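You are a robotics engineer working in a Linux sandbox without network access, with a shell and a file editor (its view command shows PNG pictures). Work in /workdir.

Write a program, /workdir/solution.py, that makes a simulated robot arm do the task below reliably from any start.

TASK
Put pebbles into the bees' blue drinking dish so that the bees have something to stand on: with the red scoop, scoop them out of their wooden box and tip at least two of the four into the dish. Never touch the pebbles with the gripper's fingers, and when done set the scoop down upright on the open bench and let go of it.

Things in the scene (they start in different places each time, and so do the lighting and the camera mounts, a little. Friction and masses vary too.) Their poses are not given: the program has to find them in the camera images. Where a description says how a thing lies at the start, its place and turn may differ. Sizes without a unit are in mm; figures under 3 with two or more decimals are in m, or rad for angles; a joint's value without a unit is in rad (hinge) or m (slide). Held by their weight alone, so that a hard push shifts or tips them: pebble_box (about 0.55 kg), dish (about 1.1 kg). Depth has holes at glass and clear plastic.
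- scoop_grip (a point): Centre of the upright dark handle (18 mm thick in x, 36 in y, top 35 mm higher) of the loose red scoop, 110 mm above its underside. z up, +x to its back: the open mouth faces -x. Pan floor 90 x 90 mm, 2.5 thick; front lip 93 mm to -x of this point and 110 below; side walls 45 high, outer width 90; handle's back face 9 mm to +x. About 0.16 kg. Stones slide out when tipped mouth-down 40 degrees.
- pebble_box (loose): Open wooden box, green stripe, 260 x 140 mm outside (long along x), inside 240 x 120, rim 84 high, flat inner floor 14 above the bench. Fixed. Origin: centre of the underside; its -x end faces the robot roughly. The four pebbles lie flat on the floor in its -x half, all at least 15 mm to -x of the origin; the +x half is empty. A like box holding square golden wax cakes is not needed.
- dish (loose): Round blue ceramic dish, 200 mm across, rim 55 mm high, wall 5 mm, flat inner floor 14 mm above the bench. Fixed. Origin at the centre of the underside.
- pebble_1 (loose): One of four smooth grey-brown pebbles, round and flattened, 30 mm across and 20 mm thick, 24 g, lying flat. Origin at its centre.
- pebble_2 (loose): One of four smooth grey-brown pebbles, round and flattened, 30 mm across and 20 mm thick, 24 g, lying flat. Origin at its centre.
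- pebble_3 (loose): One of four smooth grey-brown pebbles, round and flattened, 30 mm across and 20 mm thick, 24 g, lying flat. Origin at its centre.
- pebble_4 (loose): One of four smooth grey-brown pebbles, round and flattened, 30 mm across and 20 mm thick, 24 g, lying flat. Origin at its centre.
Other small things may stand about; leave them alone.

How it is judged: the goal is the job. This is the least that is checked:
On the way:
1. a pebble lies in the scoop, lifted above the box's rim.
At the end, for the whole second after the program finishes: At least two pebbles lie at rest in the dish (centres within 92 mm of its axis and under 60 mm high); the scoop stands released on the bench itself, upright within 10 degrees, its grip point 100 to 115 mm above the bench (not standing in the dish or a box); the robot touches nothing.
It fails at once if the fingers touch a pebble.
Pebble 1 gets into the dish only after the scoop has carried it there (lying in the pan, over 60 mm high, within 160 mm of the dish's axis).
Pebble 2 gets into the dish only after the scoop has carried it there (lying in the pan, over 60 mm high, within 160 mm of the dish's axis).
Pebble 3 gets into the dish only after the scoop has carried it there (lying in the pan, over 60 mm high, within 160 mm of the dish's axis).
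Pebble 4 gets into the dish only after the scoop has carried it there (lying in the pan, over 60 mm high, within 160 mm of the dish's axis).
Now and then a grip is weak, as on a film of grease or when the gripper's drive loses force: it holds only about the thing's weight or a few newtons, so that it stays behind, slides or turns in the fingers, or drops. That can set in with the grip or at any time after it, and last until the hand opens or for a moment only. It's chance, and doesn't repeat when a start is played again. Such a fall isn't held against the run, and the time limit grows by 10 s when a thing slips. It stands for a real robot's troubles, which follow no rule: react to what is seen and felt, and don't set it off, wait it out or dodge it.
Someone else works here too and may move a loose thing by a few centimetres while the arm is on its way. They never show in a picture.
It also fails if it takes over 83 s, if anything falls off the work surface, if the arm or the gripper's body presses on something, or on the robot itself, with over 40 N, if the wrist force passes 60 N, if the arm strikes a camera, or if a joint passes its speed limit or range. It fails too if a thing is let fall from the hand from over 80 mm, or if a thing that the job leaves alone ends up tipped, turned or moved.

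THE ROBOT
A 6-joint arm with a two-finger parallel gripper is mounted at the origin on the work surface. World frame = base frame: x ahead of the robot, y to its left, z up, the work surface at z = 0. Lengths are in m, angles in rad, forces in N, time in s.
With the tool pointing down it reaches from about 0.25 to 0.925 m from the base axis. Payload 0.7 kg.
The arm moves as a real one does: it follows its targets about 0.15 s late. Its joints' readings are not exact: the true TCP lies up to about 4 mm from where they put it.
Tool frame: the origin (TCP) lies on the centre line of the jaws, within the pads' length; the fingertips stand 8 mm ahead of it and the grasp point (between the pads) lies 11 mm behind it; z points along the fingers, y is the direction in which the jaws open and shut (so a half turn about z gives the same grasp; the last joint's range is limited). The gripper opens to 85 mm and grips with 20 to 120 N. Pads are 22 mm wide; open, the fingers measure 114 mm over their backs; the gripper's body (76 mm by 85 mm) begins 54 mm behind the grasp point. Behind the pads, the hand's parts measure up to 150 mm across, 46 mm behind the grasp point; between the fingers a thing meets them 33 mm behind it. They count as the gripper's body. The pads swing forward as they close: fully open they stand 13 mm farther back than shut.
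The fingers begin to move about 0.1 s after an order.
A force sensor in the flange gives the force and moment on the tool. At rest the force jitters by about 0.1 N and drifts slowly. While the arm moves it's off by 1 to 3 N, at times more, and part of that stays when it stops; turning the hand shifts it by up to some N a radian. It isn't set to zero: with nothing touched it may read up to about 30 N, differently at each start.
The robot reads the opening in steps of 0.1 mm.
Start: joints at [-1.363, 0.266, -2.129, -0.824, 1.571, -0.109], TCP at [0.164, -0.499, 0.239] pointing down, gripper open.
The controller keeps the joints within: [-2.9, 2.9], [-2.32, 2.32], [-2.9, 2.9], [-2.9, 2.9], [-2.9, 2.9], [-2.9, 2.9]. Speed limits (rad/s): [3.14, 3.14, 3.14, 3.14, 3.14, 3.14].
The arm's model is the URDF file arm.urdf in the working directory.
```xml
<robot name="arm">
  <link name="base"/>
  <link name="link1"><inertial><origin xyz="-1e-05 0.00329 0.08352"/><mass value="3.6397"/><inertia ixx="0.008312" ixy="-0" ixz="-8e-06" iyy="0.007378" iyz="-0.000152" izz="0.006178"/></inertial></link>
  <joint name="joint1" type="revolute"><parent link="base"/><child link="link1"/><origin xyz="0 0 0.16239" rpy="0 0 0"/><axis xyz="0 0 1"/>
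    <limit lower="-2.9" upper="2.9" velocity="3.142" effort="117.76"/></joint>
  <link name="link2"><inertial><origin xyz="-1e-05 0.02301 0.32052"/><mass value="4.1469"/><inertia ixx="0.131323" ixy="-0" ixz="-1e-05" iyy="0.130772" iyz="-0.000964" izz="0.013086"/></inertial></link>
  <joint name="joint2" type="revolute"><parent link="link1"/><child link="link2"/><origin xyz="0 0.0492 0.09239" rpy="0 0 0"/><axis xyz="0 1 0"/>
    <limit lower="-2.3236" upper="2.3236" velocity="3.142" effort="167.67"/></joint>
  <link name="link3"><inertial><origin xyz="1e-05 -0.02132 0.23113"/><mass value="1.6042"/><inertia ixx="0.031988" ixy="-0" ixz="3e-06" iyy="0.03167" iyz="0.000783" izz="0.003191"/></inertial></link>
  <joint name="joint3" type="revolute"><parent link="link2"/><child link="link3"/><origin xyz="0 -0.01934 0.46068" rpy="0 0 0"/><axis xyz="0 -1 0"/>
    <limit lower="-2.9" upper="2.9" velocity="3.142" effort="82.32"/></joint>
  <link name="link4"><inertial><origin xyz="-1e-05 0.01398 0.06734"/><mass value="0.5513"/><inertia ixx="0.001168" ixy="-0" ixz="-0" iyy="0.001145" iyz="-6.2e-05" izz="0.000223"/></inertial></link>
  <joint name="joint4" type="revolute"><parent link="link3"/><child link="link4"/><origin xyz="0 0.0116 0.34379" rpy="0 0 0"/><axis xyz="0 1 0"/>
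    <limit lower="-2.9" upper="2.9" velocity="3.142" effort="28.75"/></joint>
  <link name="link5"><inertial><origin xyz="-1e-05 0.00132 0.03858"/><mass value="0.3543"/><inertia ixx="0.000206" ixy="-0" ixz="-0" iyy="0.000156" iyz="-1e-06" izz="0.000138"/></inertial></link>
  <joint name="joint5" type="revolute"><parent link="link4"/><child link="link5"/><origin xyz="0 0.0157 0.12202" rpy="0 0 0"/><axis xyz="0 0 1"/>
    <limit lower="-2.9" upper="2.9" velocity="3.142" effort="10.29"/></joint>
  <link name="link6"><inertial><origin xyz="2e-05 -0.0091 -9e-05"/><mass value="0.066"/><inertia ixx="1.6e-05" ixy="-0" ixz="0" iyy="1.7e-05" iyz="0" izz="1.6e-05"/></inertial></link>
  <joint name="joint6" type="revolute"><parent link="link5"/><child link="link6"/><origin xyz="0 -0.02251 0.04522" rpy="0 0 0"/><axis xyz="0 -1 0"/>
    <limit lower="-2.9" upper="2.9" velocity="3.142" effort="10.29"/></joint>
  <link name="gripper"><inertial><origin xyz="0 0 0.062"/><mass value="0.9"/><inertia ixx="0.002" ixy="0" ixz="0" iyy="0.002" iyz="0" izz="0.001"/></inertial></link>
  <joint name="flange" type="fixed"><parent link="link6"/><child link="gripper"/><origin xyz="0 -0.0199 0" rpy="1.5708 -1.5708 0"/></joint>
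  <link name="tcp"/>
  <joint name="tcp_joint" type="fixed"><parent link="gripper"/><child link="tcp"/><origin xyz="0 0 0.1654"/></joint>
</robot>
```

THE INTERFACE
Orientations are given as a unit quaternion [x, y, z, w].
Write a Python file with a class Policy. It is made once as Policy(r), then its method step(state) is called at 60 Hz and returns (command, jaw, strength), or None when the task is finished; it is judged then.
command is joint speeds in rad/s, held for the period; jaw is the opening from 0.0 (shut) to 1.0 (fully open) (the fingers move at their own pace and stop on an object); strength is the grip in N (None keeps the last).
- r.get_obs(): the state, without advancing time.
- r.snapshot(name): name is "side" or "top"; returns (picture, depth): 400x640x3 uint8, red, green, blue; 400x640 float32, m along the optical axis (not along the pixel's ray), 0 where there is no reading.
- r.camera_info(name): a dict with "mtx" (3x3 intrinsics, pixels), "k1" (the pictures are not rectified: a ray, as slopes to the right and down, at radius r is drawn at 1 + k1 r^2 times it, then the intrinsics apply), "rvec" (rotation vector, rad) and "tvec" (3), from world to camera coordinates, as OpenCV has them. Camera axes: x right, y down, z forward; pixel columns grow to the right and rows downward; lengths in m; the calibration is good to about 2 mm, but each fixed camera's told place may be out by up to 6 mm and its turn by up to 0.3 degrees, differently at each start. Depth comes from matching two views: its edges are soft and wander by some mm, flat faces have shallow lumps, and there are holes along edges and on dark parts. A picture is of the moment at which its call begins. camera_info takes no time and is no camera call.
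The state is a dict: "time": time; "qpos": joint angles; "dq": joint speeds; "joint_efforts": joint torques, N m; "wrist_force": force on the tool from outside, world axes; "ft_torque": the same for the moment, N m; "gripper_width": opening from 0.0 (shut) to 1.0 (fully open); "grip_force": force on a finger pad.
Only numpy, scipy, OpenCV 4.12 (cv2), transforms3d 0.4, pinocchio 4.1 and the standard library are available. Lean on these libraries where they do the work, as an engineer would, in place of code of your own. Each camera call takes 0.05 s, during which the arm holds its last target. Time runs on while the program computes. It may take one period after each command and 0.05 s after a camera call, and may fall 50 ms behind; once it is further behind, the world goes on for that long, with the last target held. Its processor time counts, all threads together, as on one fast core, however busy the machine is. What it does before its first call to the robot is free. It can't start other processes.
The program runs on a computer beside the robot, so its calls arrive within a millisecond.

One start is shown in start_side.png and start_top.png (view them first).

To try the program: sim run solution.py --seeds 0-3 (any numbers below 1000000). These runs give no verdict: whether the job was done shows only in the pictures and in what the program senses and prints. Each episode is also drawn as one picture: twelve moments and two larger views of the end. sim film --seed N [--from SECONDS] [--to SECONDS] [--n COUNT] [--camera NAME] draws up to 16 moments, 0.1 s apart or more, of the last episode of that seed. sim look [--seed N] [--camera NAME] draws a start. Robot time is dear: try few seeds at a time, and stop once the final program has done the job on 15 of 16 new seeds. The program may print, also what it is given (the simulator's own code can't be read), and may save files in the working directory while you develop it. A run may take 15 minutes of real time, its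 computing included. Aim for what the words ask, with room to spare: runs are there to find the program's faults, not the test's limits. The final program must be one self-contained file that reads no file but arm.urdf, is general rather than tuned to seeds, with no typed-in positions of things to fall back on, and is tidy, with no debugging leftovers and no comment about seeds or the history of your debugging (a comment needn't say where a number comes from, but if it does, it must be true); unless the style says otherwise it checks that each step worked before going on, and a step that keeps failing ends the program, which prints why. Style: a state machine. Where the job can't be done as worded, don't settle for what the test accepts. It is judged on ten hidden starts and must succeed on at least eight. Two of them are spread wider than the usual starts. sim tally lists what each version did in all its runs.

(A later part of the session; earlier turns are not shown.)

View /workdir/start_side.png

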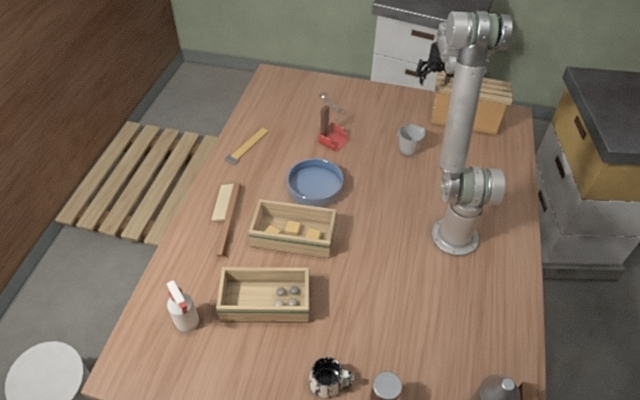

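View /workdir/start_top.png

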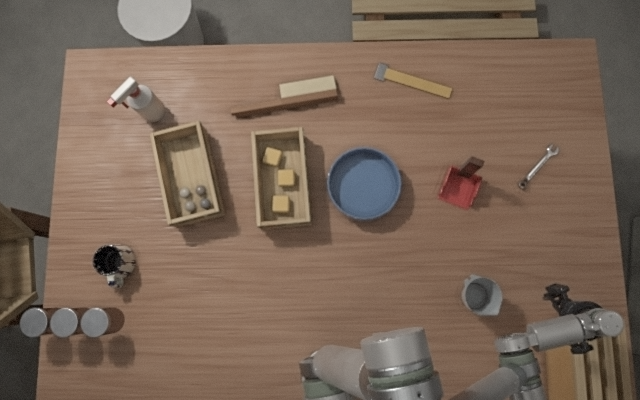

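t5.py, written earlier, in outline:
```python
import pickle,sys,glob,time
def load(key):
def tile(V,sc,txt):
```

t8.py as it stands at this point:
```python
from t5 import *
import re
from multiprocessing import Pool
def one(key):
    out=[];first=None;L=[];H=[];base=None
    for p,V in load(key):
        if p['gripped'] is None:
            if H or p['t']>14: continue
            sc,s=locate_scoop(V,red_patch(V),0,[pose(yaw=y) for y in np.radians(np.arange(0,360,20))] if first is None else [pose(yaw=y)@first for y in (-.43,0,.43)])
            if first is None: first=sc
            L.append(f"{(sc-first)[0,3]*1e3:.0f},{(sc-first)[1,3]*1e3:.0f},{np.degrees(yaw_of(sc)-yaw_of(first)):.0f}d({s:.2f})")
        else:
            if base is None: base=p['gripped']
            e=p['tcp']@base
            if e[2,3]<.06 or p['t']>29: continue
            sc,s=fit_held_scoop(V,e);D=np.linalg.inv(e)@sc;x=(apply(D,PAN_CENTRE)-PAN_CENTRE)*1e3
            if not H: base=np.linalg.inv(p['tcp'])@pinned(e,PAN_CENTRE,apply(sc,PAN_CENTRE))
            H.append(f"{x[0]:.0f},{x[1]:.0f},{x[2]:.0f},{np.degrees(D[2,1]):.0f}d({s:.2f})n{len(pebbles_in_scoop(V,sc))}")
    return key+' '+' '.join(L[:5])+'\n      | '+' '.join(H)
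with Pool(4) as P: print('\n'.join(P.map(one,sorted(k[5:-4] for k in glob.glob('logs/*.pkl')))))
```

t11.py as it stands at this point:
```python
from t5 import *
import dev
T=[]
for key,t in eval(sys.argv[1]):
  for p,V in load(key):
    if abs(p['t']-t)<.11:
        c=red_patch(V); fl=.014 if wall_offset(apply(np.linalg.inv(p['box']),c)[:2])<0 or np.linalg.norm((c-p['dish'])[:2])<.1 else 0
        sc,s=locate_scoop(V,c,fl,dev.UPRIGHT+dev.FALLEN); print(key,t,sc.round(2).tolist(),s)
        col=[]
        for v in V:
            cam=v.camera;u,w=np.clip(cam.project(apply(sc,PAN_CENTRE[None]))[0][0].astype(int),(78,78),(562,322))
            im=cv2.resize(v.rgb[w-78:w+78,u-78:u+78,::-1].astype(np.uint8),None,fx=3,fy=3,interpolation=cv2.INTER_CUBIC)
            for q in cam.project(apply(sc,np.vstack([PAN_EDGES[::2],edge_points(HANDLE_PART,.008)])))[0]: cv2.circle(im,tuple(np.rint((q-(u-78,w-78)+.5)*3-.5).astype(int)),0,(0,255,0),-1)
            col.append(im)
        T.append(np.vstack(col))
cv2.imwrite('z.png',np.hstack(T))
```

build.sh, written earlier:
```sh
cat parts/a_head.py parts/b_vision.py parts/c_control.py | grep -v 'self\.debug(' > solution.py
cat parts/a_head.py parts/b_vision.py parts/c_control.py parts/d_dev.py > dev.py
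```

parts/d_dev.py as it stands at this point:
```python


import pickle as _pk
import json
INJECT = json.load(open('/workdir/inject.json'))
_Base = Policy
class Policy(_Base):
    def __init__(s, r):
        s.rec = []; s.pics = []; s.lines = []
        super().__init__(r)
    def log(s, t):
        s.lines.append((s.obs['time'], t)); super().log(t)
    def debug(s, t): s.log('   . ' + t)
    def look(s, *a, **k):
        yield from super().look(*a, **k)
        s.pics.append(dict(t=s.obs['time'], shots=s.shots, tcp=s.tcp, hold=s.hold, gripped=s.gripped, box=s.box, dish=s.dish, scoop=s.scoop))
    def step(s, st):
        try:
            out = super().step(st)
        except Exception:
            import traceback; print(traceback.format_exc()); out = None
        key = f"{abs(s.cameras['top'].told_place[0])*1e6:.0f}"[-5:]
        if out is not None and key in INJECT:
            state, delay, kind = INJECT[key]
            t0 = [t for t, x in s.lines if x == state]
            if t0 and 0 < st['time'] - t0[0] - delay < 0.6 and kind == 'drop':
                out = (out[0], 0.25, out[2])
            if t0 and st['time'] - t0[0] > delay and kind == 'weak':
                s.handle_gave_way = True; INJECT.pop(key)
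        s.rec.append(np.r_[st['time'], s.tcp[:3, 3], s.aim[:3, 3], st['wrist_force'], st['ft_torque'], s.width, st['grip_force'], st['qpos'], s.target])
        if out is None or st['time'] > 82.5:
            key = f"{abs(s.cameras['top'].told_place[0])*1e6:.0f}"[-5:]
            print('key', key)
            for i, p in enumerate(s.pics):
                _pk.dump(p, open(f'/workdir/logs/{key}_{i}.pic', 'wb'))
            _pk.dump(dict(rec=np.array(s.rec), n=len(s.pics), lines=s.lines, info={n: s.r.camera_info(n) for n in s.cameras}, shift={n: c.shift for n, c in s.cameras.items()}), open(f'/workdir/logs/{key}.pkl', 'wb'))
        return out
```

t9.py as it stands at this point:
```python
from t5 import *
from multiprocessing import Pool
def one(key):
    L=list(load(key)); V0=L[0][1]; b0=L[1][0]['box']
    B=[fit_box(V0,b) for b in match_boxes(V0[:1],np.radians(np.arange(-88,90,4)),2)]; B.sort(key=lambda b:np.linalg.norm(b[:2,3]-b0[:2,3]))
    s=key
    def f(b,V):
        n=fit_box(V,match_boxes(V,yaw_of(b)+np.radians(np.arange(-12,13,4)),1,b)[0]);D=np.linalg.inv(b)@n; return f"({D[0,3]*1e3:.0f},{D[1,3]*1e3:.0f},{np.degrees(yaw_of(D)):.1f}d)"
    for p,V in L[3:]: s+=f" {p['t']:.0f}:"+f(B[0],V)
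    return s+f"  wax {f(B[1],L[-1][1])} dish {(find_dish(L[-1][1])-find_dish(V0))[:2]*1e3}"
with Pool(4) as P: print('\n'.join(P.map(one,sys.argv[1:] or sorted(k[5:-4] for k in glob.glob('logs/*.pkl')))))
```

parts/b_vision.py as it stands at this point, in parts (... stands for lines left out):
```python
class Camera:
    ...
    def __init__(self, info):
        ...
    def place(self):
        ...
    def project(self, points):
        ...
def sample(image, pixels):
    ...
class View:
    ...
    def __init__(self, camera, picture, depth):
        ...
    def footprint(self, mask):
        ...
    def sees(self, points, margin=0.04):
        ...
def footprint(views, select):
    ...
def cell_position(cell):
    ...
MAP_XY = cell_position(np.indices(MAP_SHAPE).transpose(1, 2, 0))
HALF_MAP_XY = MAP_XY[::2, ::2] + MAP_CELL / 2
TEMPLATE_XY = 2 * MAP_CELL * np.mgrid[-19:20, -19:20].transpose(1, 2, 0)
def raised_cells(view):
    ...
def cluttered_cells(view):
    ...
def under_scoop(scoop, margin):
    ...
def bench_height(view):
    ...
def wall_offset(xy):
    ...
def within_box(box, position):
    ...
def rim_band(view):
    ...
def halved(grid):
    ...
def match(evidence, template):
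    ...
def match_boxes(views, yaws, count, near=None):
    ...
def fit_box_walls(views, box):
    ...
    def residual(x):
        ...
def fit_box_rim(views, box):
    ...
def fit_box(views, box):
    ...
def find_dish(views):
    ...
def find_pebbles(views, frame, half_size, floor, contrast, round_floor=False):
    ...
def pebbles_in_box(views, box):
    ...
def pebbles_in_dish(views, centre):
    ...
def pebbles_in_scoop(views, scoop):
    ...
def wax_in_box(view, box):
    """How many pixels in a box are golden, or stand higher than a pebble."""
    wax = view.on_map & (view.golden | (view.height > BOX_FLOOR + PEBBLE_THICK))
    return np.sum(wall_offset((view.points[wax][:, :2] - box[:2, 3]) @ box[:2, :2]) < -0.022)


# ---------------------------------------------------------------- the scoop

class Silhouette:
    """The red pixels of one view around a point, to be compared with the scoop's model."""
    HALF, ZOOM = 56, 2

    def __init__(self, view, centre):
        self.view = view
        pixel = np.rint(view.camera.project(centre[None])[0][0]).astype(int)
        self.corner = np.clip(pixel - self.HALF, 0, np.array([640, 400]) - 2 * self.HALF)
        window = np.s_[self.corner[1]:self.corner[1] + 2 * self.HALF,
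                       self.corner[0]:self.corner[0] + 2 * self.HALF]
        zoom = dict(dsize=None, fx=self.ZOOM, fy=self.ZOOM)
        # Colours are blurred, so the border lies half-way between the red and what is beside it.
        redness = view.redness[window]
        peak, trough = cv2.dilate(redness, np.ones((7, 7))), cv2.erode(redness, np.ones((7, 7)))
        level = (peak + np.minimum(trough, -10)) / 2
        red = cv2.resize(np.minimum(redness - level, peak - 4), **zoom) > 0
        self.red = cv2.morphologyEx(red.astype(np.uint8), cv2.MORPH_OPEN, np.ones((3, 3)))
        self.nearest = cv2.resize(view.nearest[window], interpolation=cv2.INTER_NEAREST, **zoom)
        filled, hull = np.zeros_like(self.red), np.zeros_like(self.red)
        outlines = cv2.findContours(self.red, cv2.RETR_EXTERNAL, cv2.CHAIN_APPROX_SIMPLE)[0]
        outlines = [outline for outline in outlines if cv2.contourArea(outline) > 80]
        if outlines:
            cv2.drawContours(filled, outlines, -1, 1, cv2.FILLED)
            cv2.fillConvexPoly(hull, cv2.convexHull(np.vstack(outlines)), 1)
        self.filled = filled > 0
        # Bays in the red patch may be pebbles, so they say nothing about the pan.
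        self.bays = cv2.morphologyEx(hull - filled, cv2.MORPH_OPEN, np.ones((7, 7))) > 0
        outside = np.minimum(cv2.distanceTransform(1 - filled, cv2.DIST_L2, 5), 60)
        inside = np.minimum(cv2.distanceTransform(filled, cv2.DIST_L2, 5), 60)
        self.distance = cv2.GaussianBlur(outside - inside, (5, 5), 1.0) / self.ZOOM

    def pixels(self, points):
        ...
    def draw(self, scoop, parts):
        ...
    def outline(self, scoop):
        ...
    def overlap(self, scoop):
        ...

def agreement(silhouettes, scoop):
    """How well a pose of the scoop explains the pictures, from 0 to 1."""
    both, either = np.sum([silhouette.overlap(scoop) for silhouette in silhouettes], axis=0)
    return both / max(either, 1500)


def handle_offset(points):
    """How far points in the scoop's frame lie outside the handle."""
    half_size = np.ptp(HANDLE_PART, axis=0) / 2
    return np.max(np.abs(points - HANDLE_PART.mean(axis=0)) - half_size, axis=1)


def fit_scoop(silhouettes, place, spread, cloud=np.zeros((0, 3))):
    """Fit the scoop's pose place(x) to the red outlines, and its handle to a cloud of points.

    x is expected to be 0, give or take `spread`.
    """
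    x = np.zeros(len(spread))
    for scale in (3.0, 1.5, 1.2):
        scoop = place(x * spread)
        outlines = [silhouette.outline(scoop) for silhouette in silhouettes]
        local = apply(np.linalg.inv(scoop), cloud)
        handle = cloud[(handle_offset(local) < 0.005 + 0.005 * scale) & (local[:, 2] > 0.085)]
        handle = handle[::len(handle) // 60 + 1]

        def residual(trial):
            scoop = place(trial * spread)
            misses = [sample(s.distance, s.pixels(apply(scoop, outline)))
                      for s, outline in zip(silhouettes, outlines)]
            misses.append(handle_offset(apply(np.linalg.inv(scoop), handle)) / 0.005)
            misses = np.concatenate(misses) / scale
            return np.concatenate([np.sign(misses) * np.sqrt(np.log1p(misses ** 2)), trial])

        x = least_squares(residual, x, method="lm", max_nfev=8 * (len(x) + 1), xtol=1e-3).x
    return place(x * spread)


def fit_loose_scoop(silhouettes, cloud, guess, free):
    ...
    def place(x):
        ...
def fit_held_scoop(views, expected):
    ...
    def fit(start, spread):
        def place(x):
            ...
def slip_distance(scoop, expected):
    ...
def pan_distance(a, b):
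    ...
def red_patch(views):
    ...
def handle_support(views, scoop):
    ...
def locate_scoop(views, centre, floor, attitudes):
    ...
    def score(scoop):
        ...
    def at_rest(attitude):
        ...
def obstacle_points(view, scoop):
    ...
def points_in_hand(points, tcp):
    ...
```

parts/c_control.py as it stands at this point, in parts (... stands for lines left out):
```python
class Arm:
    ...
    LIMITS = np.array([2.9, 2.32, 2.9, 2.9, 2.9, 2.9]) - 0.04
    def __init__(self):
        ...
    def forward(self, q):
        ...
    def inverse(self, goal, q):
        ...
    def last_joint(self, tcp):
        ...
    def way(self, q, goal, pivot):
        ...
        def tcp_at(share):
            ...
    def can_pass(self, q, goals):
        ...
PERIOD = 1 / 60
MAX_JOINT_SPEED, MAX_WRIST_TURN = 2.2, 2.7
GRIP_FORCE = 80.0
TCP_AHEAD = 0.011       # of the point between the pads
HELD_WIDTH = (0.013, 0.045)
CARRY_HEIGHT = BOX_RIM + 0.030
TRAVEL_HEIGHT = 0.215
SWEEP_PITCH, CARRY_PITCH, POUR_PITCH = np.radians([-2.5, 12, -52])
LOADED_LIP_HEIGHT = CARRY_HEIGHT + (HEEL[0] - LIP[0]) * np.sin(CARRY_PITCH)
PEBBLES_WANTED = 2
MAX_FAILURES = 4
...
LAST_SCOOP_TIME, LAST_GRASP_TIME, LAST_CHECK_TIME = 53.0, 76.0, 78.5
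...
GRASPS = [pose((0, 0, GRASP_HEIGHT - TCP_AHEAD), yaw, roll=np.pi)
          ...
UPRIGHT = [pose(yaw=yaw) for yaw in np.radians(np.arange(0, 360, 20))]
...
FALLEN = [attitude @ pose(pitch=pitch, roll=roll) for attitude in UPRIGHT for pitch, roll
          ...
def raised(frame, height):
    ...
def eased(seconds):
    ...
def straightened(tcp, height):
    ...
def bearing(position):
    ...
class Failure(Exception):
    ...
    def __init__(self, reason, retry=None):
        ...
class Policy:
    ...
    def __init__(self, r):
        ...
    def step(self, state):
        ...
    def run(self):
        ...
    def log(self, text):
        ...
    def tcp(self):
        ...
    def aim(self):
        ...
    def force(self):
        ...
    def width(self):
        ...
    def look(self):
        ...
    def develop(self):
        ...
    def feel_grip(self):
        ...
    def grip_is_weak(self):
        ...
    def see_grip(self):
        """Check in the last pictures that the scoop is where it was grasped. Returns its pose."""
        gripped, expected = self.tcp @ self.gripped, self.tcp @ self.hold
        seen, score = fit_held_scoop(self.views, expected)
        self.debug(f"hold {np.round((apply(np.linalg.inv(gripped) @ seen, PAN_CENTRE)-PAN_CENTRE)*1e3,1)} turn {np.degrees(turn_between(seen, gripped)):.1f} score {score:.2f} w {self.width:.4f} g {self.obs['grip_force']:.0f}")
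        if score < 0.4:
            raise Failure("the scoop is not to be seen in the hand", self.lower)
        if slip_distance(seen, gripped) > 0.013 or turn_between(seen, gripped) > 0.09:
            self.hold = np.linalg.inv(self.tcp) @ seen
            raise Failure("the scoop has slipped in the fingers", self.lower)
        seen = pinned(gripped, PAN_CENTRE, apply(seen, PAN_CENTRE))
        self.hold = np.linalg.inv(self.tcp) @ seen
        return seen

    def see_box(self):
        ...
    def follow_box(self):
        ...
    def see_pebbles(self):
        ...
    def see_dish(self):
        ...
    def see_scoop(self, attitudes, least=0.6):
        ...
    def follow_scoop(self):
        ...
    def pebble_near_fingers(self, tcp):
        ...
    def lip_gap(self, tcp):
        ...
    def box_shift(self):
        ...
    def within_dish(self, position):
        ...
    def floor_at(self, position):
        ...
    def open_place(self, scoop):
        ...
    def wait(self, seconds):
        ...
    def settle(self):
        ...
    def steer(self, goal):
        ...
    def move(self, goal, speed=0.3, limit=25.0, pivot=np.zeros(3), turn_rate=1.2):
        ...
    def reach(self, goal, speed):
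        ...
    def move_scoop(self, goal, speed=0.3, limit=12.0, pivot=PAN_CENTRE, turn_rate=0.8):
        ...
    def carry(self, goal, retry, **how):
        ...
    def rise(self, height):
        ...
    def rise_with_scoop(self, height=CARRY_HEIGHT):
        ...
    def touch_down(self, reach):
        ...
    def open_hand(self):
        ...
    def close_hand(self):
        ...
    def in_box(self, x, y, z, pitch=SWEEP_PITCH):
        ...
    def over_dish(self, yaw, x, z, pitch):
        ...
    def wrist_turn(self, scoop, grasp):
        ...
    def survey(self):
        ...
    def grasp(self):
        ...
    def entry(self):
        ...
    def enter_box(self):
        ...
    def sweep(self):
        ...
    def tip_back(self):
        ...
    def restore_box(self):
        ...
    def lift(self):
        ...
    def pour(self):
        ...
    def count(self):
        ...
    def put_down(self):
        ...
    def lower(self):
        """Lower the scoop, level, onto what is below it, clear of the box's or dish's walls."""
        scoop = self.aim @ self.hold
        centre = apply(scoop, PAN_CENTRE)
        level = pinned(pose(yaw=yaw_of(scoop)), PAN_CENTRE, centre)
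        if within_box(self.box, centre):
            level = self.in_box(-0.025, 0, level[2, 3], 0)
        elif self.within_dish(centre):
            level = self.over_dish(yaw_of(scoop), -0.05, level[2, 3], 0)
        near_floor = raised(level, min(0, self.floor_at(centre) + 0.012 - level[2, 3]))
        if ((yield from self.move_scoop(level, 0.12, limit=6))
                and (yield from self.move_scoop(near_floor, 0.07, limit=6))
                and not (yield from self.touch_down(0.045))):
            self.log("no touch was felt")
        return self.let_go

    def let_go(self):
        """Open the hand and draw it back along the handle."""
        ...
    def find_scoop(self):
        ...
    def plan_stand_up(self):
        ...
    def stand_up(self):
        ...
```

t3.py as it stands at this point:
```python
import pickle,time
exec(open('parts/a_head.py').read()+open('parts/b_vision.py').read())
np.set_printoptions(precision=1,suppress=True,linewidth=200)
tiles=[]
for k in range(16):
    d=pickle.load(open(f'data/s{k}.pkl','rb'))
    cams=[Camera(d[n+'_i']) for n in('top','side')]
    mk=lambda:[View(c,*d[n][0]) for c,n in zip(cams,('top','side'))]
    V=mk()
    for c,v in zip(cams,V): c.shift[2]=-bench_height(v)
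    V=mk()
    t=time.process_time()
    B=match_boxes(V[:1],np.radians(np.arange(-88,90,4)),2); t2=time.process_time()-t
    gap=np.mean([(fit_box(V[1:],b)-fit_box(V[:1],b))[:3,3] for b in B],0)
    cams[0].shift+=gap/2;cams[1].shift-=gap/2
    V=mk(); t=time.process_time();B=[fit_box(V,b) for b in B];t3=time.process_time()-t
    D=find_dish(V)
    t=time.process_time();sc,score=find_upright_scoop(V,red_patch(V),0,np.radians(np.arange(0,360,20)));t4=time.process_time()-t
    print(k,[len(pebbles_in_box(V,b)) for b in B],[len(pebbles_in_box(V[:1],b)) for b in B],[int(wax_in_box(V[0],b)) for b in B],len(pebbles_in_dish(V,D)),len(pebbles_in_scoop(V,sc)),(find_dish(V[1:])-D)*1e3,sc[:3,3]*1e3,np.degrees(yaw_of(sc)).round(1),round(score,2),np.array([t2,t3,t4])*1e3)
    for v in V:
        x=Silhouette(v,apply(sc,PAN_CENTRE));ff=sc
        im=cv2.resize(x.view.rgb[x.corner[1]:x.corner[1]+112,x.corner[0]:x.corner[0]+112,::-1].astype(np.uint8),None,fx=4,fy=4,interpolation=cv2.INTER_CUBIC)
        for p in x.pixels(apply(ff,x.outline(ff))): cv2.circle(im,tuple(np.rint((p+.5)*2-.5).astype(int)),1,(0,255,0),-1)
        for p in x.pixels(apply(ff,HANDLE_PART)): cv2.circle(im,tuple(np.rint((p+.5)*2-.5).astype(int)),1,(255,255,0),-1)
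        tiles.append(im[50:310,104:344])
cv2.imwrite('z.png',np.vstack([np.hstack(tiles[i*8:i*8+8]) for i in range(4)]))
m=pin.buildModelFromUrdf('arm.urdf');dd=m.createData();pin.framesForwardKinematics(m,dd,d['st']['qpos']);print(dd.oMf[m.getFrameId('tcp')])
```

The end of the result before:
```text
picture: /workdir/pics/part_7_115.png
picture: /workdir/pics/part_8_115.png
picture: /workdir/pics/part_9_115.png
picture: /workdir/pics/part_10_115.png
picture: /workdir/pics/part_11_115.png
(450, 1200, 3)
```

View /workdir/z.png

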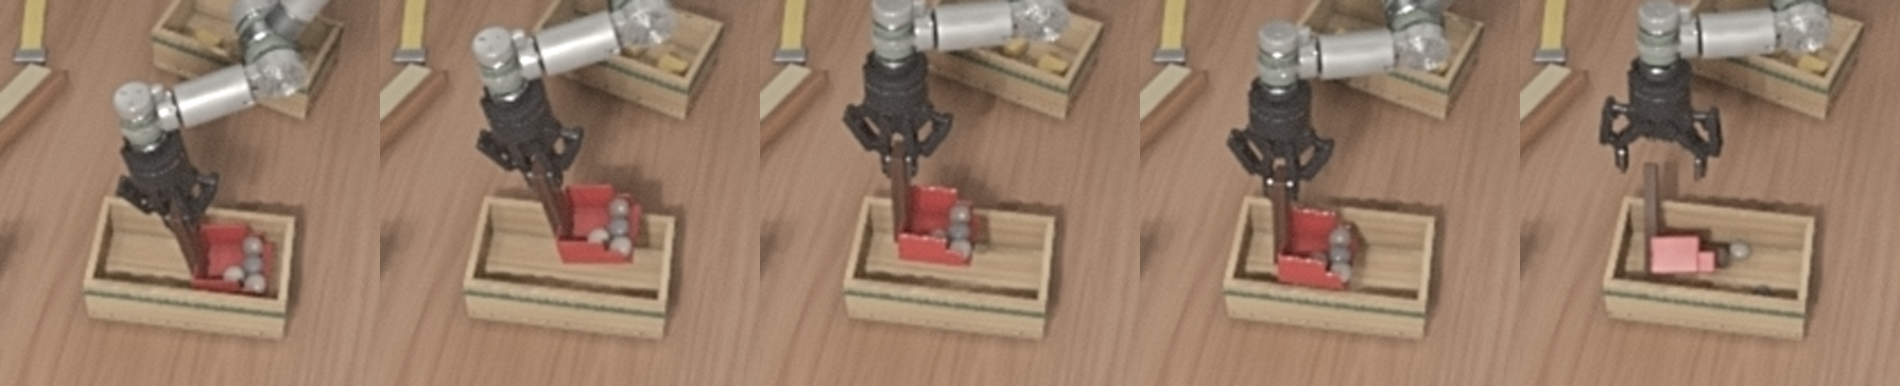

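```bash
cd /workdir; echo '{}' > inject.json; python - <<'E'
s=open('dev.py').read().replace("        if out is None or st['time'] > 82.5:","        if any(x in ('pour','lower') for t,x in s.lines): out=None\n        if out is None or st['time'] > 82.5:")
open('dev_short.py','w').write(s)
E
sim run dev_short.py --seeds 115 | cut -c1-150
```

```text
seed 115: ran (19.72 s, 0.55 s of it while the program computed)
  peaks (forces smoothed over 0.04 s; joint_speed as a share of its limit): {'wrist_N': 12.86, 'joint_speed': 0.39}
  printed:
      0.1 s  survey
      0.2 s     . scoop [0.5791 0.1782 0.    ] 13.7 tilt 0.0 score 0.88
      0.2 s     . box [0.439 0.31 ] 6 dish [ 0.534 -0.368  0.   ] pebbles [[-86.0, -14.0], [-44.0, 16.0], [-84.0, 18.0], [-44.0, -22.0]]
      0.2 s  grasp
      3.9 s     . scoop [0.5806 0.1783 0.    ] 8.5 tilt 0.0 score 0.89
      5.2 s     . scoop [0.5798 0.1784 0.    ] 10.2 tilt 0.0 score 0.92
      7.3 s     . hold [-1.   1.5  1.3] turn 0.3 score 0.91 w 0.0171 g 78
      7.3 s  enter_box
      8.6 s     . box moved 1.0
      8.6 s     . hold [ 0.4 -0.7  2.1] turn 0.0 score 0.85 w 0.0171 g 78
     10.3 s     . box moved 0.4
     11.2 s     . touch [-0.0031 -0.0003  0.0169]
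     11.2 s  sweep
     13.5 s  tip_back
     13.7 s     . gap 3.1 shift 5.4
     15.0 s  restore_box
     15.4 s     . shift 6.0
     17.0 s     . shift -3.1
     17.0 s  lift
     18.4 s     . hold [ 0.2 -1.   1.7] turn 0.2 score 0.89 w 0.0171 g 78
     18.4 s  4 pebbles seen in the scoop
     18.4 s  pour
    key 00012
seed 115 drawn, picture: /workdir/pics/film_70_115.png
1 run
```

```bash
cd /workdir; cat > t13.py <<'E'
from t5 import *
from multiprocessing import Pool
def one(key):
    rng=np.random.default_rng(0);out=[]
    for p,V in load(key):
        if p['gripped'] is None: continue
        e=p['tcp']@p['hold']
        if e[2,3]<.09 or e[2,2]<.9: continue
        truth,s0=fit_held_scoop(V,e)
        if slip_distance(truth,e)>.006: continue
        truth=pinned(e,PAN_CENTRE,apply(truth,PAN_CENTRE)); n=len(pebbles_in_scoop(V,truth))
        for paint in (0,1):
            if paint:   # grey pebbles in a row along the lip
                W=[]
                for v in V:
                    im=v.rgb.copy();px=v.camera.project(apply(truth,np.array([[-.078,y,.012] for y in(-.028,0,.028)])))[0]
                    m=np.zeros(im.shape[:2],np.float32)
                    for q in px: cv2.circle(m,tuple(np.rint(q).astype(int)),6,1,-1)
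                    m=cv2.GaussianBlur(m,(0,0),1.3)[...,None]*(v.nearest>v.camera.project(truth[None,:3,3])[1][0]-.12)[...,None]
                    W.append(View(v.camera,im*(1-m)+m*np.array([150,138,130]),v.depth))
            else: W=V
            for kind,dz,roll in ((0,0,0),(0,0,0),(1,.022,0),(2,.005,.2),(2,.005,-.2)):
                piv=np.array([0,0,.12]); ex=pinned(truth@pose(roll=roll),piv,apply(truth,piv+(0,0,dz)+rng.normal(size=3)*.0025))
                sc,s=fit_held_scoop(W,ex)
                out.append((kind,paint,slip_distance(sc,ex)>.013 or turn_between(sc,ex)>.09,slip_distance(sc,truth)*1e3,np.degrees(turn_between(sc,truth)),s))
    return out
with Pool(4) as P: R=np.array(sum(P.map(one,[k[5:-4] for k in glob.glob('logs/*.pkl')]),[]))
for kind in range(3):
  for paint in (0,1):
    r=R[(R[:,0]==kind)&(R[:,1]==paint)];print(kind,paint,len(r),'alarm %.2f'%r[:,2].mean(),'err',np.percentile(r[:,3],[50,90,100]),'deg',np.percentile(r[:,4],[50,90,100]),'score %.2f %.2f'%(r[:,5].min(),np.median(r[:,5])))
E
OMP_NUM_THREADS=1 python t13.py; sed -n '/^def fit_held_scoop/,/^def slip/p' parts/b_vision.py
```

```text
0 0 42 alarm 0.00 err [1.1 2.5 5.7] deg [0.1 0.2 0.4] score 0.77 0.91
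0 1 42 alarm 0.02 err [ 2.1  4.4 38.1] deg [ 0.1  0.3 15. ] score 0.58 0.74
1 0 21 alarm 0.76 err [ 5.6 17.  21.6] deg [0.2 0.6 2.6] score 0.75 0.90
1 1 21 alarm 0.86 err [ 3.1 18.4 21. ] deg [0.9 1.8 2.5] score 0.58 0.75
2 0 42 alarm 0.93 err [ 3.5  8.3 10.4] deg [ 2.6 11.  11.2] score 0.80 0.90
2 1 42 alarm 1.00 err [ 2.6  8.  37.5] deg [ 1.9 10.8 11.3] score 0.59 0.74
def fit_held_scoop(views, expected):
    """The scoop's pose in the hand, where it can slide and roll between the pads, and its score."""
    silhouettes = [Silhouette(view, apply(expected, PAN_CENTRE)) for view in views]
    pivot = np.array([0, 0, GRASP_HEIGHT])

    def fit(start, spread):
        def place(x):
            x = x + start
            return pinned(expected @ pose(roll=x[3]), pivot, apply(expected, pivot + x[:3]))

        scoop = fit_scoop(silhouettes, place, np.array(spread))
        return scoop, agreement(silhouettes, scoop)

    scoop, score = fit(np.zeros(4), (0.004, 0.003, 0.003, 0.012))
    if score > 0.75 and slip_distance(scoop, expected) < 0.005:
        return scoop, score
    fits = [fit(np.array([0, 0, -slide, roll]), (0.004, 0.003, 0.015, 0.15))
            for slide, roll in ((0.005, 0), (0.025, 0), (0.01, -0.25), (0.01, 0.25))]
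    return max([(scoop, score), *fits],
               key=lambda result: result[1] + 0.04 * (result[0] is scoop))


def slip_distance(scoop, expected):
```

```bash
cd /workdir; python - <<'E'
def edit(f,pairs):
    s=open(f).read()
    for a,b in pairs:
        assert a in s,a
        s=s.replace(a,b)
    open(f,'w').write(s)
edit('parts/b_vision.py',[
('''        # Bays in the red patch may be pebbles, so they say nothing about the pan.
        self.bays = cv2.morphologyEx(hull - filled, cv2.MORPH_OPEN, np.ones((7, 7))) > 0
''','''        # Bays in the red patch and grey beside it may be pebbles, and say nothing about the pan.
        grey = np.abs(cv2.resize(view.warmth[window], **zoom) - 0.05) < 0.09
        doubtful = (hull | cv2.dilate(hull, np.ones((29, 29))) & grey) & ~self.filled
        self.bays = cv2.morphologyEx(doubtful, cv2.MORPH_OPEN, np.ones((7, 7))) > 0
        pan = view.on_map[window] & (cv2.erode(redness, np.ones((3, 3))) > 0)
        self.points = thinned(view.points[window][pan], 40)
'''),
('''class Silhouette:''','''def thinned(points, most):
    return points[::len(points) // most + 1]


class Silhouette:'''),
("        handle = handle[::len(handle) // 60 + 1]\n","        handle = thinned(handle, 60)\n"),
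('''def handle_offset(points):
    """How far points in the scoop's frame lie outside the handle."""
    half_size = np.ptp(HANDLE_PART, axis=0) / 2
    return np.max(np.abs(points - HANDLE_PART.mean(axis=0)) - half_size, axis=1)
''','''def offset_from(parts, points):
    """How far points in the scoop's frame lie outside the nearest of some of its parts."""
    middles, half_sizes = np.mean(parts, axis=1), np.ptp(parts, axis=1) / 2
    return np.min(np.max(np.abs(points[:, None] - middles) - half_sizes, axis=2), axis=1)


def handle_offset(points):
    return offset_from([HANDLE_PART], points)


def pan_offset(silhouettes, scoop):
    """How far the depth points of the red patches lie from the pan."""
    points = np.vstack([silhouette.points for silhouette in silhouettes])
    return offset_from(PAN_PARTS, apply(np.linalg.inv(scoop), points))
'''),
("""/ 0.005)
            misses = np""","""/ 0.005)
            misses.append(pan_offset(silhouettes, scoop) / 0.005)
            misses = np"""),
("Fit the scoop's pose place(x) to the red outlines, and its handle to a cloud of points.","Fit the scoop's pose place(x) to the red patches, and its handle to a cloud of points."),
('''        return scoop, agreement(silhouettes, scoop)

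    scoop''','''        misses = np.minimum(pan_offset(silhouettes, scoop), 0.02)
        return scoop, agreement(silhouettes, scoop) - 15 * misses.sum() / max(len(misses), 1)

    scoop'''),
("if score > 0.75 and slip","if score > 0.72 and slip"),
("0.04 * (result[0] is scoop)","0.05 * (result[0] is scoop)"),
])
edit('parts/c_control.py',[
('''        if ((yield from self.move_scoop(level, 0.12, limit=6))
                and (yield from self.move_scoop(near_floor, 0.07, limit=6))
                and not (yield from self.touch_down(0.045))):
            self.log("no touch was felt")
        return self.let_go
''','''        if ((yield from self.move_scoop(level, 0.12, limit=6))
                and (yield from self.move_scoop(near_floor, 0.07, limit=6))
                and not (yield from self.touch_down(0.045))):
            self.log("no touch was felt")
        if (self.tcp @ self.hold)[2, 3] > self.floor_at(centre) + 0.035:
            raise Failure("the scoop has come down on top of something", self.put_down)
        return self.let_go
'''),
("if score < 0.4:","if score < 0.3:"),
])
E
sh build.sh; OMP_NUM_THREADS=1 python t13.py; OMP_NUM_THREADS=1 python t8.py; python t11.py "[('18871',31.5),('31547',11.3),('31547',59.7),('37271',22.2)]"; sed -i 's/find_upright_scoop(V,red_patch(V),0,np.radians(np.arange(0,360,20)))/locate_scoop(V,red_patch(V),0,[pose(yaw=y) for y in np.radians(np.arange(0,360,20))])/' t3.py; OMP_NUM_THREADS=1 python t3.py | head -16 | sed 's/.*\] \[ *\([-0-9. ]*\)\] \([-0-9.]* [0-9.]*\) /\1 \2 /'
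```

```text
0 0 44 alarm 0.00 err [1.1 2.2 3.6] deg [0.1 0.3 0.5] score 0.76 0.84
0 1 44 alarm 0.00 err [1.5 3.2 5.4] deg [0.1 0.5 0.7] score 0.67 0.79
1 0 22 alarm 0.95 err [4.1 7.6 9.2] deg [0.1 0.4 0.6] score 0.74 0.83
1 1 22 alarm 1.00 err [4.3 7.1 9.4] deg [0.2 0.8 7.5] score 0.70 0.79
2 0 44 alarm 0.98 err [2.9 7.6 9.1] deg [10.3 10.9 11.2] score 0.74 0.83
2 1 44 alarm 0.95 err [ 2.7  7.6 10.5] deg [10.3 11.  11.5] score 0.67 0.79
00012 0,0,0d(0.88) 1,0,-5d(0.89) 0,0,-3d(0.92)
      | -1,1,0,0d(0.84)n0 -1,-0,2,-0d(0.77)n0 1,-2,-0,-0d(0.87)n4
18871 0,0,0d(0.89) -1,-1,0d(0.85) -1,0,1d(0.88)
      | 0,0,2,0d(0.85)n0 -0,6,2,0d(0.77)n0 1,-2,-2,-0d(0.80)n3 -1,-1,-1,-0d(0.84)n1
31547 0,0,0d(0.92) 0,0,0d(0.90) 1,-1,-0d(0.89)
      | -0,-0,1,0d(0.85)n0
35449 0,0,0d(0.90) -18,-27,-0d(0.91) -18,-24,1d(0.92)
      | -0,-0,0,0d(0.88)n0 2,-0,2,-0d(0.86)n0 62,-2,1,0d(0.45)n1
37271 0,0,0d(0.92) 2,-2,-4d(0.93) 3,-3,-3d(0.88)
      | -2,-0,1,0d(0.83)n0 0,-5,2,-0d(0.87)n0 1,-6,1,-0d(0.77)n4 17,-19,-104,-7d(0.78)n2
18871 31.5 [[-0.05, 1.0, -0.08, 0.34], [0.5, 0.1, 0.86, -0.13], [0.87, 0.0, -0.5, 0.09], [0.0, 0.0, 0.0, 1.0]] 0.8893244178003228
31547 11.3 [[0.0, -0.39, 0.92, 0.61], [0.0, 0.92, 0.39, 0.12], [-1.0, 0.0, 0.0, 0.01], [0.0, 0.0, 0.0, 1.0]] 0.8570749108204518
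31547 59.7 [[0.99, -0.11, 0.0, 0.61], [0.11, 0.99, 0.0, 0.3], [0.0, 0.0, 1.0, 0.01], [0.0, 0.0, 0.0, 1.0]] 0.8778149062908616
37271 22.2 [[1.0, -0.09, 0.0, 0.59], [0.09, 1.0, 0.0, 0.06], [0.0, 0.0, 1.0, 0.01], [0.0, 0.0, 0.0, 1.0]] 0.8935137895812053
489.6 -88.    0.  -3.4 0.93 [132.7  67.3 256.6]
531.4 -272.6    0.  13.8 0.91 [ 59.5  62.3 253.7]
520.7 174.1   0.  17.6 0.9 [ 57.3  66.9 245.6]
539.   51.6   0.  6.9 0.89 [ 91.7  59.  286.8]
534.1 138.6   0.  2.1 0.9 [ 53.9  56.5 287.9]
463.6 -101.8    0.  15.3 0.93 [125.7  61.9 255.4]
583.  151.4   0.  13.1 0.95 [ 77.4  67.2 231.8]
537.4 -343.5    0.  10.7 0.94 [ 62.6  67.3 259.1]
529.7 133.5   0.  0.1 0.95 [ 55.8  66.8 225.5]
450.6 -143.7    0.  10.4 0.92 [134.   69.3 268.1]
574.4 -321.     0.  16.5 0.91 [ 84.5  62.1 272.1]
508.3 -391.5    0.  -5.6 0.9 [139.8  62.5 523.7]
497.3 385.4   0.  11.1 0.9 [ 59.4  60.1 231.2]
497.6 -340.2    0.  -7.4 0.9 [115.1 151.3 535.6]
485.5 -359.     0.  4.3 0.92 [ 61.7  61.3 276. ]
574.3 -242.4    0.  20.4 0.93 [ 73.2  62.4 245.8]
```

```bash
cd /workdir; python - <<'E'
s=open('parts/b_vision.py').read()
a=s.index("    return max([(scoop, score), *fits],"); b=s.index("def slip_distance")
s=s[:a]+'''    best = max(fits, key=lambda result: result[1])
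    benefit_of_doubt = 0.05 if slip_distance(scoop, expected) < 0.010 else -0.02
    return best if best[1] > score + benefit_of_doubt else (scoop, score)


'''+s[b:]
open('parts/b_vision.py','w').write(s)
E
sh build.sh; OMP_NUM_THREADS=1 python t13.py; awk 'length>100{print FILENAME": "FNR}' solution.py; time sim run solution.py --seeds 200-215 > run6.txt; grep -v -e ' s  [a-z_]*$' -e 'printed' -e drawn run6.txt | sed 's/peaks (.*): {/{/' | cut -c1-150; sim tally | tail -2
```

```text
0 0 44 alarm 0.00 err [1.1 2.2 3.6] deg [0.1 0.3 0.5] score 0.76 0.84
0 1 44 alarm 0.00 err [1.5 3.2 5.4] deg [0.1 0.5 0.7] score 0.67 0.79
1 0 22 alarm 1.00 err [1.5 3.4 7. ] deg [0.8 2.3 2.7] score 0.77 0.84
1 1 22 alarm 1.00 err [1.3 6.7 8.7] deg [0.8 2.3 7.5] score 0.71 0.80
2 0 44 alarm 1.00 err [1.5 3.1 7.2] deg [1.3 2.7 4. ] score 0.76 0.85
2 1 44 alarm 1.00 err [1.6 6.5 7.6] deg [ 1.6  3.7 11.1] score 0.69 0.80
seed 200: ran (37.21 s, 1.06 s of it while the program computed)
  {'wrist_N': 12.35, 'joint_speed': 0.41}
     18.0 s  4 pebbles seen in the scoop
     28.7 s  3 pebbles seen in the dish
     35.7 s  done: 3 pebbles are in the dish, the scoop is on the bench
seed 201: ran (35.22 s, 0.92 s of it while the program computed)
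  {'wrist_N': 12.83, 'joint_speed': 0.59}
     17.3 s  3 pebbles seen in the scoop
     26.6 s  4 pebbles seen in the dish
     33.8 s  done: 4 pebbles are in the dish, the scoop is on the bench
seed 202: ran (35.4 s, 1.3 s of it while the program computed)
  {'wrist_N': 12.56, 'joint_speed': 0.44}
     17.5 s  3 pebbles seen in the scoop
     26.8 s  4 pebbles seen in the dish
     33.9 s  done: 4 pebbles are in the dish, the scoop is on the bench
seed 203: ran (36.52 s, 0.7 s of it while the program computed)
  {'wrist_N': 12.79, 'joint_speed': 0.57}; upsets: ['scoop was moved 23 mm at 3.1 s']
     19.6 s  3 pebbles seen in the scoop
     28.5 s  4 pebbles seen in the dish
     35.1 s  done: 4 pebbles are in the dish, the scoop is on the bench
seed 204: ran (33.67 s, 0.68 s of it while the program computed)
  {'wrist_N': 12.91, 'joint_speed': 0.53}
     16.8 s  4 pebbles seen in the scoop
     25.9 s  4 pebbles seen in the dish
     32.3 s  done: 4 pebbles are in the dish, the scoop is on the bench
seed 205: ran (35.15 s, 0.97 s of it while the program computed)
  {'wrist_N': 12.62, 'joint_speed': 0.54}; upsets: ['scoop was moved 21 mm at 2.6 s']
     18.2 s  3 pebbles seen in the scoop
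     27.2 s  4 pebbles seen in the dish
     33.7 s  done: 4 pebbles are in the dish, the scoop is on the bench
seed 206: ran (35.07 s, 0.73 s of it while the program computed)
  {'wrist_N': 12.76, 'joint_speed': 0.41}; upsets: ['scoop was moved 22 mm at 2.0 s']
     18.3 s  4 pebbles seen in the scoop
     27.0 s  4 pebbles seen in the dish
     33.6 s  done: 4 pebbles are in the dish, the scoop is on the bench
seed 207: ran (55.88 s, 1.84 s of it while the program computed)
  {'wrist_N': 12.24, 'joint_speed': 0.43}; upsets: ['scoop was moved 16 mm at 1.5 s']
      5.7 s  grasp failed: the grip is weak
     14.9 s  grasp failed: the grip is weak
     38.5 s  4 pebbles seen in the scoop
     47.7 s  4 pebbles seen in the dish
     54.4 s  done: 4 pebbles are in the dish, the scoop is on the bench
seed 208: ran (35.14 s, 0.81 s of it while the program computed)
  {'wrist_N': 12.82, 'joint_speed': 0.47}
     16.9 s  4 pebbles seen in the scoop
     26.7 s  4 pebbles seen in the dish
     33.7 s  done: 4 pebbles are in the dish, the scoop is on the bench
seed 209: ran (33.68 s, 0.93 s of it while the program computed)
  {'wrist_N': 12.68, 'joint_speed': 0.47}
     16.9 s  4 pebbles seen in the scoop
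     25.6 s  4 pebbles seen in the dish
     32.2 s  done: 4 pebbles are in the dish, the scoop is on the bench
seed 210: ran (33.62 s, 0.86 s of it while the program computed)
  {'wrist_N': 13.03, 'joint_speed': 0.49}; upsets: ['scoop was moved 23 mm at 2.2 s']
     17.2 s  3 pebbles seen in the scoop
     25.9 s  4 pebbles seen in the dish
     32.2 s  done: 4 pebbles are in the dish, the scoop is on the bench
seed 211: ran (50.06 s, 0.96 s of it while the program computed)
  {'wrist_N': 12.95, 'joint_speed': 0.48}; upsets: ['scoop was moved 22 mm at 1.7 s']
     19.1 s  1 pebbles seen in the scoop
     19.1 s  lift failed: too few pebbles came up
     20.9 s  0 pebbles seen in the dish
     32.6 s  2 pebbles seen in the scoop
     41.5 s  3 pebbles seen in the dish
     48.6 s  done: 3 pebbles are in the dish, the scoop is on the bench
seed 212: ran (47.75 s, 0.97 s of it while the program computed)
  {'wrist_N': 12.85, 'joint_speed': 0.52}
     19.0 s  1 pebbles seen in the scoop
     19.0 s  lift failed: too few pebbles came up
     20.5 s  0 pebbles seen in the dish
     31.6 s  2 pebbles seen in the scoop
     39.9 s  3 pebbles seen in the dish
     46.3 s  done: 3 pebbles are in the dish, the scoop is on the bench
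seed 213: ran (34.87 s, 0.77 s of it while the program computed)
  {'wrist_N': 12.69, 'joint_speed': 0.48}
     17.0 s  3 pebbles seen in the scoop
     26.7 s  4 pebbles seen in the dish
     33.4 s  done: 4 pebbles are in the dish, the scoop is on the bench
seed 214: ran (55.54 s, 1.57 s of it while the program computed)
  {'wrist_N': 12.95, 'joint_speed': 0.6}; upsets: ['scoop was moved 24 mm at 2.2 s']
      6.2 s  grasp failed: the grip is weak
     17.1 s  grasp failed: the grip is weak
     38.6 s  3 pebbles seen in the scoop
     47.8 s  4 pebbles seen in the dish
     54.1 s  done: 4 pebbles are in the dish, the scoop is on the bench
seed 215: ran (35.75 s, 0.67 s of it while the program computed)
  {'wrist_N': 12.83, 'joint_speed': 0.49}; upsets: ['scoop was moved 25 mm at 1.7 s']
     17.4 s  2 pebbles seen in the scoop
     28.0 s  3 pebbles seen in the dish
     34.3 s  done: 3 pebbles are in the dish, the scoop is on the bench
16 run
version 11, dev_short.py: 1 runs, on seeds 115; peak wrist force 13 N, highest fall 0 mm, largest shift of a thing to be left alone 4 mm
version 12, solution.py as it stands: 16 runs, on seeds 200-215; peak wrist force 13 N, highest fall 30 mm, largest shift of a thing to be left alone 10 mm

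real	14m48.392s
user	0m0.049s
sys	0m0.012s
```

```bash
cd /workdir; python - <<'E'
import cv2,numpy as np,glob
T=[]
for s in range(200,216):
    im=cv2.imread(glob.glob(f'pics/film_*_{s}.png')[0])[675:,:600][75:375]; cv2.putText(im,str(s),(5,25),0,.8,(255,255,255),2); T.append(cv2.resize(im,None,fx=.8,fy=.8,interpolation=cv2.INTER_AREA))
cv2.imwrite('z.png',np.vstack([np.hstack(T[i:i+4]) for i in range(0,16,4)]))
cv2.imwrite('z1.png',cv2.resize(cv2.imread(glob.glob('pics/film_*_200.png')[0])[675:],None,fx=1.5,fy=1.5,interpolation=cv2.INTER_CUBIC))
E
grep -n -i 'debug\|seed\|pickle' solution.py; wc -l solution.py; grep -n '^import\|^from' solution.py
```

View /workdir/z.png

View /workdir/z1.png

```text
1332 solution.py
7:import itertools
8:from collections import Counter
10:import cv2
11:import numpy as np
12:import pinocchio as pin
13:from scipy.ndimage import map_coordinates
14:from scipy.optimize import least_squares
15:from scipy.signal import fftconvolve
16:from scipy.spatial.transform import Rotation
```

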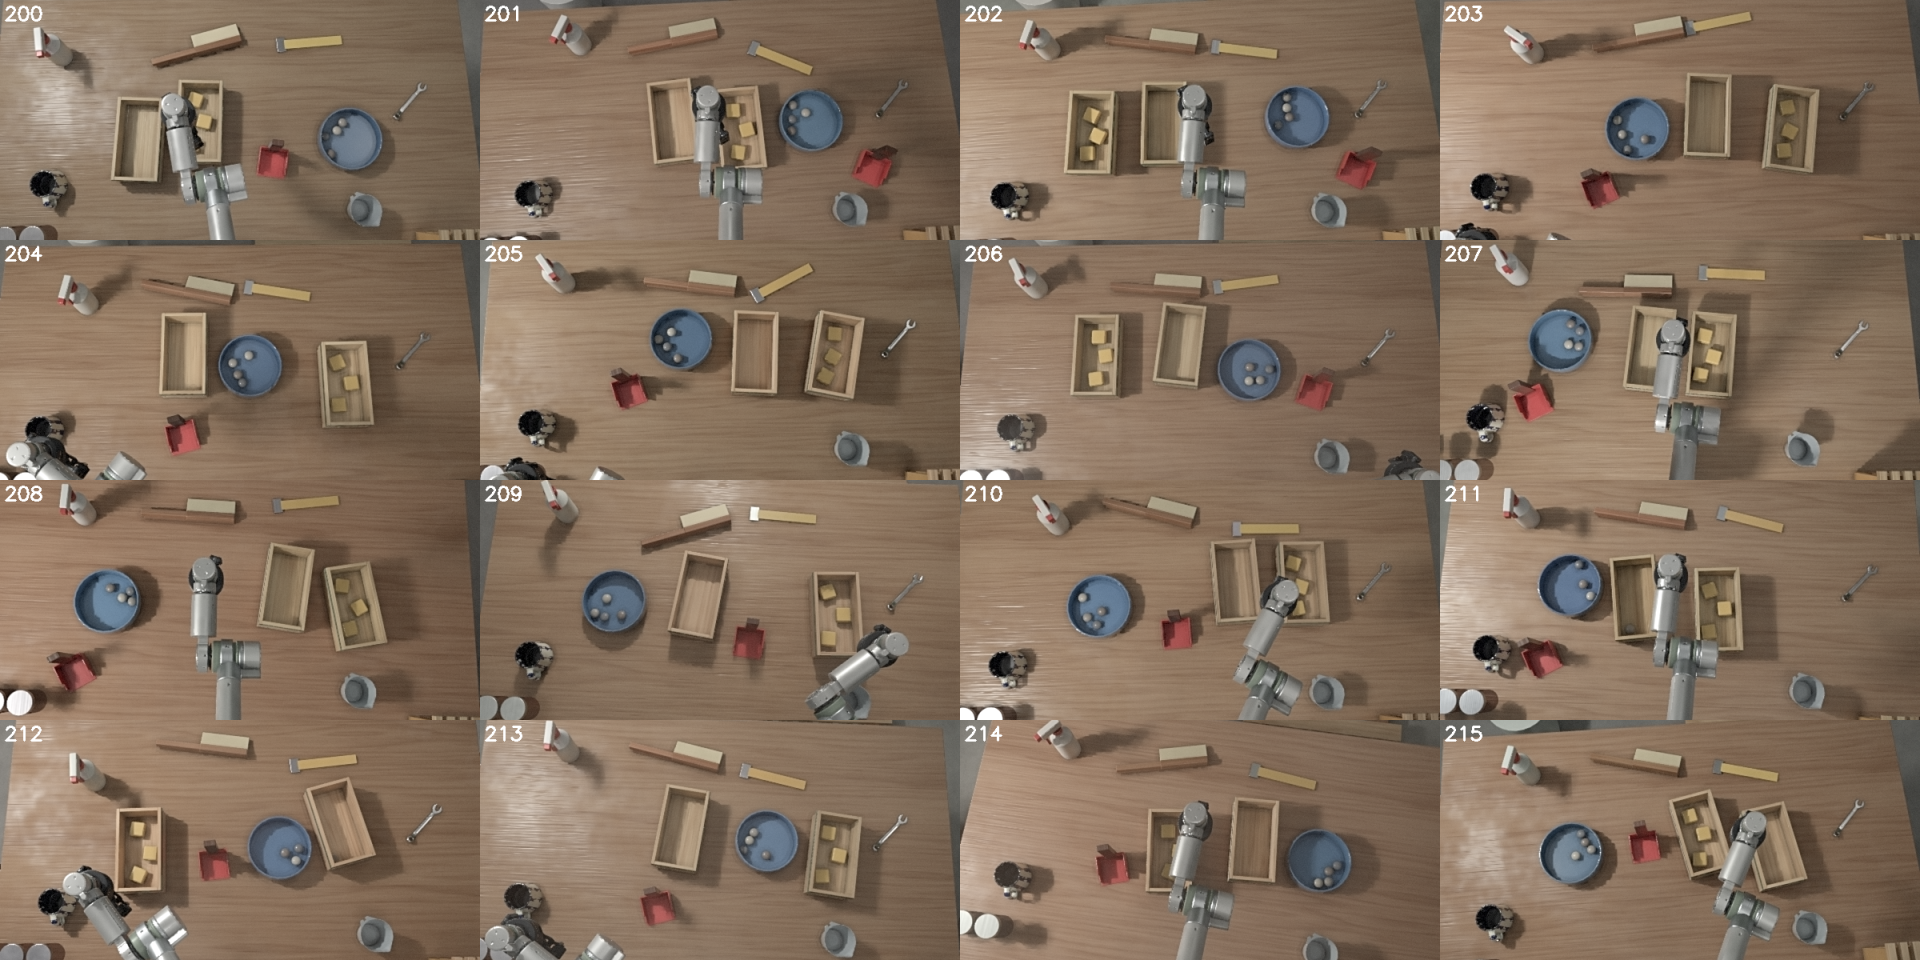

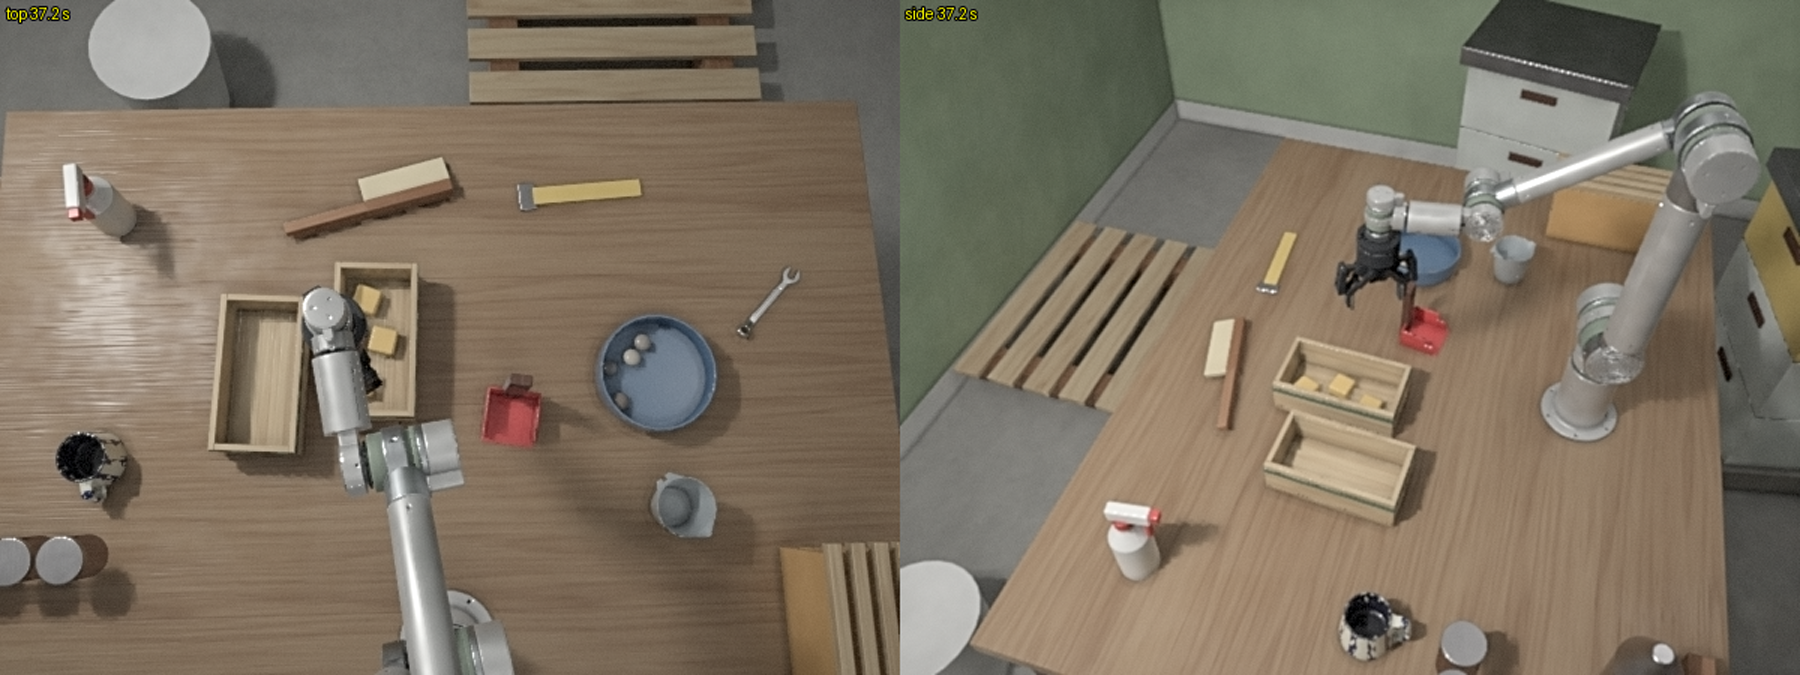

